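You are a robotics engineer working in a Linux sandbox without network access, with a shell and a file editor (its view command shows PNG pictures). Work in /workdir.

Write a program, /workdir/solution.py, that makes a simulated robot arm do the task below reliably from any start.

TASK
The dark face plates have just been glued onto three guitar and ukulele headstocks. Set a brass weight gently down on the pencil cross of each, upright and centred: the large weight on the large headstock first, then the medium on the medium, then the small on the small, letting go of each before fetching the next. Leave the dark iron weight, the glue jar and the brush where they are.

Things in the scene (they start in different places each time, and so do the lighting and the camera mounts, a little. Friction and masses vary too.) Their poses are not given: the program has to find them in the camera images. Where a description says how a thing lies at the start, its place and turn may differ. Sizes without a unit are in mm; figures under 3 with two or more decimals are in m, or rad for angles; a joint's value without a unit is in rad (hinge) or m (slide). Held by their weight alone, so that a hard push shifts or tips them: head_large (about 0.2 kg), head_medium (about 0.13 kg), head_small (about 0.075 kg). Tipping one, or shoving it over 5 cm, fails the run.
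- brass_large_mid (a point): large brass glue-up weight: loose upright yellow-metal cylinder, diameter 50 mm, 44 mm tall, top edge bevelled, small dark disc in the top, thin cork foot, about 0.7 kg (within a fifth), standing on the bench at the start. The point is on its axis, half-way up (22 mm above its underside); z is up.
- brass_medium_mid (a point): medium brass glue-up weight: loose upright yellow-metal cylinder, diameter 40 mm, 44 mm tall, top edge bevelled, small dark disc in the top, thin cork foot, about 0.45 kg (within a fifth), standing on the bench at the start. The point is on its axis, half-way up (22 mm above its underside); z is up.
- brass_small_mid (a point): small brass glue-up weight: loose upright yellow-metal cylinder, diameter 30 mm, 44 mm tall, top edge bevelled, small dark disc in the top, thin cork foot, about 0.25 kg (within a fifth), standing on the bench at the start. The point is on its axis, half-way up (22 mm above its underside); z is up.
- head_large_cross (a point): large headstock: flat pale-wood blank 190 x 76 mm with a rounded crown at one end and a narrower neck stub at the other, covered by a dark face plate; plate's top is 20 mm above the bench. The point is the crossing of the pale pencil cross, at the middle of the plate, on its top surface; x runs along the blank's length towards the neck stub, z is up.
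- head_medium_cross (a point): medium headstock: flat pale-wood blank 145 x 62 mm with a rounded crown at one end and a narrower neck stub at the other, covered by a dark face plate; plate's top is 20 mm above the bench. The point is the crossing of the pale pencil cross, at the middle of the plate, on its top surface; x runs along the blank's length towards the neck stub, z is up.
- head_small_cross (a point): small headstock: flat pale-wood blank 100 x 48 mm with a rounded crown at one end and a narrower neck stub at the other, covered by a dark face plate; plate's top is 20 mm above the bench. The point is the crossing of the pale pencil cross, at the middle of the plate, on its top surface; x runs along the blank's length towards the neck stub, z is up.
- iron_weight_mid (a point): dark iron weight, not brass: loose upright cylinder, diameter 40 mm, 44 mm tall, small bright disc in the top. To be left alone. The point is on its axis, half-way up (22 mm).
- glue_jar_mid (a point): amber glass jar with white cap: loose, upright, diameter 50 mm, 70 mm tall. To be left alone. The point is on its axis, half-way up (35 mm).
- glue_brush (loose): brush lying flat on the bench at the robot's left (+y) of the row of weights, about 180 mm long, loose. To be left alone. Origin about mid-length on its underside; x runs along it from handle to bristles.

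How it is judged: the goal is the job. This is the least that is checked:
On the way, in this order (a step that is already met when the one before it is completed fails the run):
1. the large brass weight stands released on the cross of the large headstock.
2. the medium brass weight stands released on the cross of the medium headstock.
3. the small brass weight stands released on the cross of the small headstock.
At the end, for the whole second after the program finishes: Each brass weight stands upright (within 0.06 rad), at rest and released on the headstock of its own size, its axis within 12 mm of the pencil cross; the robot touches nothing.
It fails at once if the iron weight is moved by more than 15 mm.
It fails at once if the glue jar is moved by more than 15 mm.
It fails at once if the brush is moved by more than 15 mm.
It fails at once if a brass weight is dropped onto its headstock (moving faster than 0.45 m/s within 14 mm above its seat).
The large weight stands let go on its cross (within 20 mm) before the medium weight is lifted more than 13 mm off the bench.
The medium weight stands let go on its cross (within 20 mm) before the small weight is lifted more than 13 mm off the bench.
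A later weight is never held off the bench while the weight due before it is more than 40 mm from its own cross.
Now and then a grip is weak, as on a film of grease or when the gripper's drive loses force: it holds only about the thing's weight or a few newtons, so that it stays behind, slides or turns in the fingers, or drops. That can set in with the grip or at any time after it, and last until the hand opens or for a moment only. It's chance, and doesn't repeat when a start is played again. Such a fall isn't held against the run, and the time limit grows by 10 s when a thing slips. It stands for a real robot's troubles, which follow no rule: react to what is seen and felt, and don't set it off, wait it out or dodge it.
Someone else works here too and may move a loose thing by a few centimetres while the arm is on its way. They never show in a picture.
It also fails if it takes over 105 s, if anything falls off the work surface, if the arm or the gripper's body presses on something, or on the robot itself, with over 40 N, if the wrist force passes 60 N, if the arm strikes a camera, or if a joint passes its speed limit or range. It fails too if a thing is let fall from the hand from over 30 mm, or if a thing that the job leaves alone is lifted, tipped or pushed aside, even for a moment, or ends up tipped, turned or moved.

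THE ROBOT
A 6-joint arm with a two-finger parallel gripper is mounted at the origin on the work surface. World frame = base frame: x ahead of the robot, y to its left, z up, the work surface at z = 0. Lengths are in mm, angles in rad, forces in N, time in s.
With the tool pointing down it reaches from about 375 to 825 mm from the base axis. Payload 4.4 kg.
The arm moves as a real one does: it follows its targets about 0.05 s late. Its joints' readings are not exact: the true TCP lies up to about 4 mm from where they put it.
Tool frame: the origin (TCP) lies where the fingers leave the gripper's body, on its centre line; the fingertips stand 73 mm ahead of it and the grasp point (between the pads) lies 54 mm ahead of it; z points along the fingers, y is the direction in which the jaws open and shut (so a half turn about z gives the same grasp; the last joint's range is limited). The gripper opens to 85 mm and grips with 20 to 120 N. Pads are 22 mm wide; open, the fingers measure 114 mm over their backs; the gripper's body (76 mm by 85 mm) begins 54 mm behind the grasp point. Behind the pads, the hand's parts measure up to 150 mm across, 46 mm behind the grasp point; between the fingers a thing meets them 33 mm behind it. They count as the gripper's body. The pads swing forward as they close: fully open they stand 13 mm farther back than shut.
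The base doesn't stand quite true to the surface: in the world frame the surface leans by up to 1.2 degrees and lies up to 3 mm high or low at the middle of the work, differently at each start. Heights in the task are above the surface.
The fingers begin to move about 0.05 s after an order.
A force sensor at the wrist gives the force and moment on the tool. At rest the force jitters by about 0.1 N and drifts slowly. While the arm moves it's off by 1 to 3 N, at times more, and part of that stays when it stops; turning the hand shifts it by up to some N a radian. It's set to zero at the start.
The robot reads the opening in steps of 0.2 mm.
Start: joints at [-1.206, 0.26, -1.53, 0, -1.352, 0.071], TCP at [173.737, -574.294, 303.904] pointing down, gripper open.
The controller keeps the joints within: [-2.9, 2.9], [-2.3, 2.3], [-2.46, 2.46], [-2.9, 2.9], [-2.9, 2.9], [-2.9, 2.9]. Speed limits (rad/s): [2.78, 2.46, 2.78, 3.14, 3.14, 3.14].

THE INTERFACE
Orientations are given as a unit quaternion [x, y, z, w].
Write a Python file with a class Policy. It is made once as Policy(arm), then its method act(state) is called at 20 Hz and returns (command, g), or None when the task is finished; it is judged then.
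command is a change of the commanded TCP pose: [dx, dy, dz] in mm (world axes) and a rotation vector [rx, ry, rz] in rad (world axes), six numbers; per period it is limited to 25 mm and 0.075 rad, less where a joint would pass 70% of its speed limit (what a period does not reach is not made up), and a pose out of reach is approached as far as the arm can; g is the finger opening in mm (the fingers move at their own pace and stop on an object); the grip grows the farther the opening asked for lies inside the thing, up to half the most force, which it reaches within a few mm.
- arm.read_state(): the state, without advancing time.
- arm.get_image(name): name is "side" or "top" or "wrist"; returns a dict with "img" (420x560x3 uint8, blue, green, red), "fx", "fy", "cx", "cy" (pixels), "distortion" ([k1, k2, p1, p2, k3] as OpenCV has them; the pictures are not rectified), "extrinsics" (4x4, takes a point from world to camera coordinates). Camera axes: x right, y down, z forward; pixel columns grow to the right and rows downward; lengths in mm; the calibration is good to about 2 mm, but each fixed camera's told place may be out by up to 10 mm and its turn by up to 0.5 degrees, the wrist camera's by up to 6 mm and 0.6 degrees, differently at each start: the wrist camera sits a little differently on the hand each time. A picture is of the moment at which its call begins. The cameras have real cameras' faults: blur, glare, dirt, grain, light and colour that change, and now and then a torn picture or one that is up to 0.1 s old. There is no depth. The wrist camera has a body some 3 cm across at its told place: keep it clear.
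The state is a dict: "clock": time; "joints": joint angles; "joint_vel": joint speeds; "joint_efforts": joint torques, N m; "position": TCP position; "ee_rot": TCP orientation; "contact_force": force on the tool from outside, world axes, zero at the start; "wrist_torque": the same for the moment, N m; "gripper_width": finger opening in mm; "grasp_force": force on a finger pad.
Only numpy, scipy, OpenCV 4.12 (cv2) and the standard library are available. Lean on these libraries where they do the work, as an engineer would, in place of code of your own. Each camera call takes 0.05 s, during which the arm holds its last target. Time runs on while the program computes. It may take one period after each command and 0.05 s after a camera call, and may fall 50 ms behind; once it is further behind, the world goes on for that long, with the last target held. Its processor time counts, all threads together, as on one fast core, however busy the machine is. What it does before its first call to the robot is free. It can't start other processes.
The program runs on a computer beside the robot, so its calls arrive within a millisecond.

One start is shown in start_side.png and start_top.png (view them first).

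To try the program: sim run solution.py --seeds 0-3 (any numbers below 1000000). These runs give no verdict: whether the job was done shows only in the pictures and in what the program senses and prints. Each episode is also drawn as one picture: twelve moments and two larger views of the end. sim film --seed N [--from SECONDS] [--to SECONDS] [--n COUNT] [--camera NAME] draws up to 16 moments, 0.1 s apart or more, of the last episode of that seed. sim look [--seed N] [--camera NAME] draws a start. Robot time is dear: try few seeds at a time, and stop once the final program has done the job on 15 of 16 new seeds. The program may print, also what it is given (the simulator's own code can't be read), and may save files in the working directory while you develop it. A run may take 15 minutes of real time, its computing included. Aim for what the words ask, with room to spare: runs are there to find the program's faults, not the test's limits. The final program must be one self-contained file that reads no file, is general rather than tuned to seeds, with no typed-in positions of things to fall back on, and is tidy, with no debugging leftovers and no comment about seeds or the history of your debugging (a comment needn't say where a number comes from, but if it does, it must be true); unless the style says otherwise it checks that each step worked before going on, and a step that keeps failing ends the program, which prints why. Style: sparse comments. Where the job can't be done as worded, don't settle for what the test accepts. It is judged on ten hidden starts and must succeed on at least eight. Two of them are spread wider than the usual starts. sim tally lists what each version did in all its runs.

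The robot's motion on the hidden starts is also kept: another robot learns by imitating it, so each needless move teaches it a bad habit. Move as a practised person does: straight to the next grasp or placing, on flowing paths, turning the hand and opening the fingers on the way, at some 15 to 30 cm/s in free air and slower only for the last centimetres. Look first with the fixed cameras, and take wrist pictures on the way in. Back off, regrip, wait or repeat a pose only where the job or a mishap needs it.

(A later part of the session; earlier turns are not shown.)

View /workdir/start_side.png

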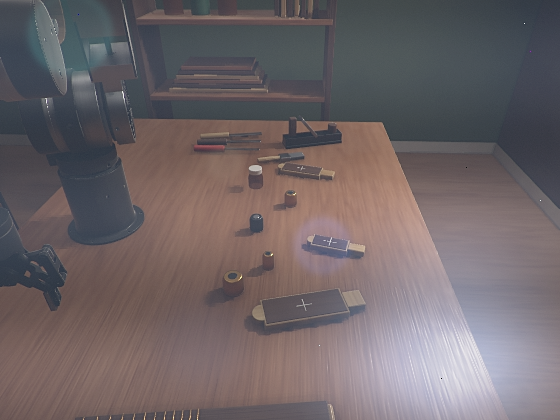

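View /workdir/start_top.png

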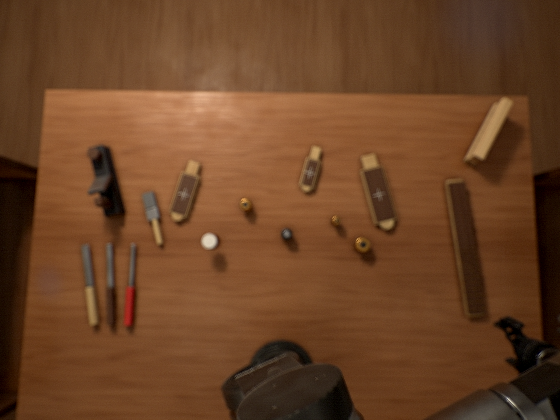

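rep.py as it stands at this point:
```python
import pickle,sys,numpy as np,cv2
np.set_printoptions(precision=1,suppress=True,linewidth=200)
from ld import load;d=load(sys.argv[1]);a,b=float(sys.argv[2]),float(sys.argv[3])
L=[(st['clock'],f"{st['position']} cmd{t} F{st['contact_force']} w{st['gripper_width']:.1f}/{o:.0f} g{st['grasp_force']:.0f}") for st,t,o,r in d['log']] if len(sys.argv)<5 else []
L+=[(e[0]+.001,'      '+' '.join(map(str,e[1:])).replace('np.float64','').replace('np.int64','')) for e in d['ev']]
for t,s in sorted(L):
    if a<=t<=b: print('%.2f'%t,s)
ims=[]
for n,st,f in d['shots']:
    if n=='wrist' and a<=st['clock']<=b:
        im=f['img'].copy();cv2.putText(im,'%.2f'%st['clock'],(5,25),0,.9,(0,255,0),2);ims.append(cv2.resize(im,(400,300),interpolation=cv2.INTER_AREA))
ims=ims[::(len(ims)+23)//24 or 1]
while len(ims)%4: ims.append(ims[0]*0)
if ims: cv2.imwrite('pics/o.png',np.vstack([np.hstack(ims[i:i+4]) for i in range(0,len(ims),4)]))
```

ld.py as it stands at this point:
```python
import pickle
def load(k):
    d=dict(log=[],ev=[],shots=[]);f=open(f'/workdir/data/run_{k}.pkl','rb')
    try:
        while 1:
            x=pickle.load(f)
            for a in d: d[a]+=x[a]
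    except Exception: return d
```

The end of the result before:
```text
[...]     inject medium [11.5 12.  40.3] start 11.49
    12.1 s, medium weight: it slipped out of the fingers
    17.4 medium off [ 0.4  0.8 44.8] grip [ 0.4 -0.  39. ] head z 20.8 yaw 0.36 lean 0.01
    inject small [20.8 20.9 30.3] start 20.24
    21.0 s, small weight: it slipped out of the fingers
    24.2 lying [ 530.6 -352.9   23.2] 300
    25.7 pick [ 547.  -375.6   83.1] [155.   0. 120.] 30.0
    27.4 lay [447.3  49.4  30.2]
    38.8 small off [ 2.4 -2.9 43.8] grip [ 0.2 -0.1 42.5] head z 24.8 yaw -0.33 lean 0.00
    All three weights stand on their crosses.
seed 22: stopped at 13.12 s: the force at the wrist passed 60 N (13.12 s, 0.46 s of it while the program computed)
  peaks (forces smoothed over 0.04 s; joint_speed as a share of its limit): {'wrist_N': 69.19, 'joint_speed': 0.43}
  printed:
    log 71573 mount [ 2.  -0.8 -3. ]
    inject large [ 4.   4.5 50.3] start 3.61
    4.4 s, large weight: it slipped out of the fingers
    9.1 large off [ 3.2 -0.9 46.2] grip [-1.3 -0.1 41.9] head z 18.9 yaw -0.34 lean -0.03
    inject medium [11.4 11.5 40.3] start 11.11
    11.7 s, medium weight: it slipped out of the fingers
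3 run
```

```bash
cd /workdir; python3 rep.py 95468 27.4 39 | grep cmd | awk 'NR%6==0' ; python3 - <<'E'
from ld import load
import numpy as np
np.set_printoptions(precision=2,suppress=True,linewidth=200)
for k in (5549,95468,80016):
    L=load(k)['log'];J=np.array([l[0]['joints'] for l in L]);V=abs(np.array([l[0]['joint_vel'] for l in L]))/[2.78,2.46,2.78,3.14,3.14,3.14];print(J.min(0),J.max(0),V.max(0),np.array([L[i][0]['clock'] for i in V.argmax(0)]))
E
python3 rep.py 71573 11.3 14
```

View /workdir/pics/o.png

```text
27.69 [ 544.8 -374.3   92.2] cmd[ 547.  -375.6  119.9] F[-0.2  0.8 -3.7] w29.1/24 g17
27.99 [ 550.  -369.4  154.6] cmd[ 540.7 -347.2  162.2] F[ 0.7 -0.1 -0.3] w27.4/24 g61
28.29 [ 532.4 -303.8  176.3] cmd[ 526.7 -283.5  170. ] F[-1.3  1.  -0.8] w27.4/24 g61
28.59 [ 520.1 -239.9  180.4] cmd[ 512.6 -219.1  170. ] F[-0.1  0.1 -1.9] w27.4/24 g61
28.89 [ 504.1 -175.2  178.9] cmd[ 498.4 -154.6  170. ] F[-0.2 -0.7 -2. ] w27.0/24 g61
29.19 [ 491.9 -109.3  180.3] cmd[484.3 -90.1 170. ] F[ 0.1 -0.5 -1.6] w27.0/24 g61
29.49 [471.5 -46.5 175.1] cmd[470.1 -25.7 170. ] F[-0.6 -0.6 -2.7] w27.0/24 g61
29.79 [459.5  17.8 172.9] cmd[456.   38.7 169. ] F[ 0.2 -0.5 -1.6] w27.0/24 g61
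30.09 [447.2  80.8 162.8] cmd[443.5  95.5 142.1] F[-1.6 -1.3 -1.7] w27.0/24 g61
30.39 [440.7 108.7 110.9] cmd[440.9 107.6  92.2] F[ 0.6 -0.8 -2.4] w27.0/24 g61
30.69 [439.7 108.5  80.8] cmd[440.9 107.6  74.4] F[ 0.3 -0.9 -1.9] w28.3/29 g31
30.99 [440.5 108.1  71.5] cmd[440.9 107.6  69.1] F[-0.1 -0.2 -2.3] w28.9/29 g17
31.29 [441.  107.5  66.8] cmd[440.9 107.6  64.3] F[-0.1 -0.4 -1.9] w28.9/29 g16
31.59 [440.8 107.3  61.5] cmd[440.9 107.6  59.5] F[-0.1 -0.5 -1.8] w28.9/29 g16
31.89 [441.  107.4  56.8] cmd[440.9 107.6  54.7] F[ 0.3 -0.7 -1.9] w28.9/29 g16
32.19 [441.3 107.4  55.8] cmd[440.5 110.7  66.2] F[-0.2 -0.6 -0.3] w53.9/54 g0
32.49 [443.3 120.9  98.7] cmd[439.  124.2 109.8] F[-0.2 -0.5  0.7] w53.9/54 g0
32.79 [440.2 129.2 125.7] cmd[438.5 129.3 126.4] F[ 0.3 -0.4  0.3] w53.9/54 g0
33.09 [437.1 127.9 134.3] cmd[438.4 129.7 158.1] F[-0.4 -0.  -1.2] w53.9/54 g0
33.49 [441.5 120.7 185.3] cmd[444.2  83.4 189.2] F[ 0.7  2.  -0.6] w53.9/54 g0
33.89 [447.8  52.2 171.6] cmd[448.4  48.  149.4] F[0.3 0.6 0.6] w53.9/54 g0
34.29 [446.3  48.  143.5] cmd[448.5  47.7 138.7] F[ 2.   0.5 -0.6] w53.9/54 g0
34.69 [442.8  43.9 135.7] cmd[448.4  43.1 125.4] F[ 0.1 -0.   0.4] w53.9/54 g0
35.09 [444.3  43.3  96. ] cmd[448.2  42.3  89. ] F[-0.9 -0.3 -0.4] w53.9/54 g0
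35.39 [446.2  42.5  86.7] cmd[448.2  42.3  84.6] F[-0.   0.2 -0.4] w48.2/29 g0
35.69 [445.9  42.2  87.6] cmd[448.2  42.3 102.1] F[ 1.3  1.5 -1.6] w29.1/24 g21
36.09 [470.1  16.  143.1] cmd[479.1  -4.9 134.7] F[ 0.  -0.2 -2.2] w28.0/24 g59
36.49 [515.6 -60.7 137.9] cmd[527.5 -78.2 135.4] F[-0.6  0.9 -2.3] w28.2/24 g52
36.89 [ 564.7 -134.   139.7] cmd[ 575.9 -151.6  136.1] F[ 0.9 -0.  -2.2] w28.2/24 g52
37.29 [ 613.8 -206.   141.2] cmd[ 625.2 -222.7  139.5] F[ 0.7  0.5 -2.8] w28.2/24 g52
37.69 [ 652.8 -263.4  134.4] cmd[ 653.9 -265.7  128.7] F[ 1.3 -0.2 -1.9] w28.2/29 g52
38.04 [ 655.4 -267.3  124.3] cmd[ 654.5 -266.9  115.8] F[-0.2  0.2 -1.5] w29.3/29 g16
38.34 [ 655.7 -267.3  117.1] cmd[ 654.5 -266.9  111.1] F[ 0.3 -0.2 -1.9] w29.3/29 g16
38.64 [ 654.1 -266.7  109.8] cmd[ 654.5 -266.9  106.3] F[-0.1 -0.4 -2.1] w29.3/29 g16
38.99 [ 653.5 -266.5  109.3] cmd[ 654.5 -266.9  128.6] F[ 0.6  0.6 -1.4] w53.9/54 g0
[-1.21 -0.25 -2.39 -0.81 -1.59 -1.47] [ 0.58  0.74 -1.28  0.51 -0.78  2.8 ] [0.46 0.43 0.38 0.44 0.43 0.69] [31.13 36.03 36.03 31.28 36.23 37.23]
[-1.21 -0.03 -2.27 -0.9  -1.66 -0.79] [ 0.8   0.96 -1.01  0.18 -0.82  2.74] [0.29 0.52 0.59 0.41 0.42 0.69] [28.99 28.19 28.14 34.54 33.74 34.74]
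[-1.21  0.14 -1.94 -0.   -1.35 -0.71] [ 0.36  0.69 -1.32  0.   -0.89  0.59] [0.21 0.36 0.45 0.02 0.19 0.58] [ 7.16  9.31  9.31 13.46  2.11 11.41]
11.31 [544.4 126.2  86.6] cmd[546.2 126.3 111.2] F[ 0.1 -0.2 -4.8] w39.0/34 g19
11.36 [541.8 125.4  91.3] cmd[544.9 120.9 120.6] F[-0.4  0.3 -5. ] w39.0/34 g19
11.36       grip medium True [-1.1 -0.1 41.1 -2.9] None
11.36       head medium False [ 635.8 -163.4   20.4] None
11.46 [542.1 125.2 106.8] cmd[543.2 113.6 125.6] F[ 1.2  0.6 -6. ] w38.1/34 g62
11.51 [542.9 122.9 115.8] cmd[539.6  98.5 130.4] F[-0.3  2.  -5.5] w38.1/34 g62
11.56 [544.4 117.  125. ] cmd[535.8  82.5 132.7] F[ 2.4  4.6 -2.9] w40.3/34 g1
11.56       grip medium True [-0.3  0.2 42.2 -2.4] None
11.56       head medium False [ 635.8 -163.4   20.4] None
11.66 [543.6  98.1 137. ] cmd[533.2  71.9 133.2] F[1.2 1.7 1.2] w40.3/34 g0
11.71 [541.1  86.9 139. ] cmd[533.2  71.9 133.2] F[1.6 0.2 1.5] w35.0/64 g0
11.76 [537.4  75.2 139.3] cmd[533.2  71.9 133.2] F[ 1.4 -3.   0.4] w34.0/64 g0
11.81 [534.6  69.2 138.9] cmd[533.2  71.9 133.2] F[ 0.4 -3.   0.4] w39.9/64 g0
11.86 [533.7  68.3 138.3] cmd[533.2  71.9 133.2] F[-0.4  0.1 -0.1] w47.3/64 g0
11.91 [533.3  68.5 137.3] cmd[533.2  71.9 133.2] F[ 0.6 -0.5  1.3] w54.6/64 g0
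11.96 [532.6  68.9 135.5] cmd[533.2  71.9 135. ] F[ 0.1 -0.4  0.5] w62.0/64 g0
12.01 [531.2  69.3 133.6] cmd[533.2  71.9 137.8] F[ 0.   0.1 -0.1] w63.8/64 g0
12.06 [529.8  69.5 132.6] cmd[533.2  71.9 139.8] F[-0.1 -0.3 -0.6] w64.0/64 g0
12.11 [529.2  69.8 133.2] cmd[533.2  71.9 141.5] F[-0.   0.1  0.2] w64.0/64 g0
12.16 [529.5  70.2 134.5] cmd[533.2  71.9 142.8] F[ 0.6  0.1 -0. ] w64.0/64 g0
12.21 [530.3  70.6 136.4] cmd[534.5  70.7 142.8] F[ 0.2 -0.5 -0.1] w64.0/64 g0
12.21       head medium False [ 635.8 -163.4   20.4] None
12.31 [532.4  71.2 140.3] cmd[539.6  66.1 140.3] F[ 0.  -0.6 -0.1] w64.0/64 g0
12.36 [533.8  71.3 141.7] cmd[540.3  65.4 134.8] F[-1.2  0.8 -0.2] w64.0/64 g0
12.41 [537.   69.7 143.1] cmd[540.3  65.4 127.4] F[-0.4 -0.4  0.4] w64.0/64 g0
12.46 [540.8  68.1 142.1] cmd[540.3  65.4 113.7] F[-1.  -0.8  2.4] w64.0/64 g0
12.51 [544.9  67.8 136.9] cmd[540.2  65.3 107.1] F[-1.  -0.6  2.3] w64.0/64 g0
12.51       wt medium True [540.1  65.3  45. ] None
12.61 [545.8  67.7 119.7] cmd[540.2  65.3 101.2] F[-0.3 -0.4 -0.4] w64.0/64 g0
12.66 [544.8  67.4 111.5] cmd[540.1  65.3  94.5] F[ 0.2 -0.6 -0.2] w64.0/64 g0
12.71 [543.8  67.2 103.5] cmd[540.2  65.3  91.2] F[-0.   0.3 -0.1] w64.0/64 g0
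12.71       wt medium True [540.3  65.3  45.2] None
12.81 [539.   65.8  90.8] cmd[540.3  65.3  88.3] F[-0.6 -0.2 -0.8] w64.0/64 g0
12.86 [538.4  65.3  88. ] cmd[540.3  65.3  86.1] F[-1.  -0.4 -0.3] w64.0/64 g0
12.91 [539.1  65.2  86.6] cmd[540.3  65.3  84.2] F[-0.3 -0.1 -0.3] w64.0/64 g0
12.96 [540.2  65.2  86.1] cmd[540.3  65.3  83.2] F[0.4 0.1 0. ] w64.0/64 g0
13.01 [541.   65.3  85.7] cmd[540.3  65.3  83.2] F[ 0.1 -0.2 -0.2] w64.0/39 g0
13.06 [541.4  65.3  85.3] cmd[540.3  65.3  83.2] F[ 0.1 -0.1 -0.3] w64.0/39 g0
13.11 [541.6  65.1  85.6] cmd[540.3  65.3  83.2] F[-17.  -25.2  84.9] w58.5/39 g42
```

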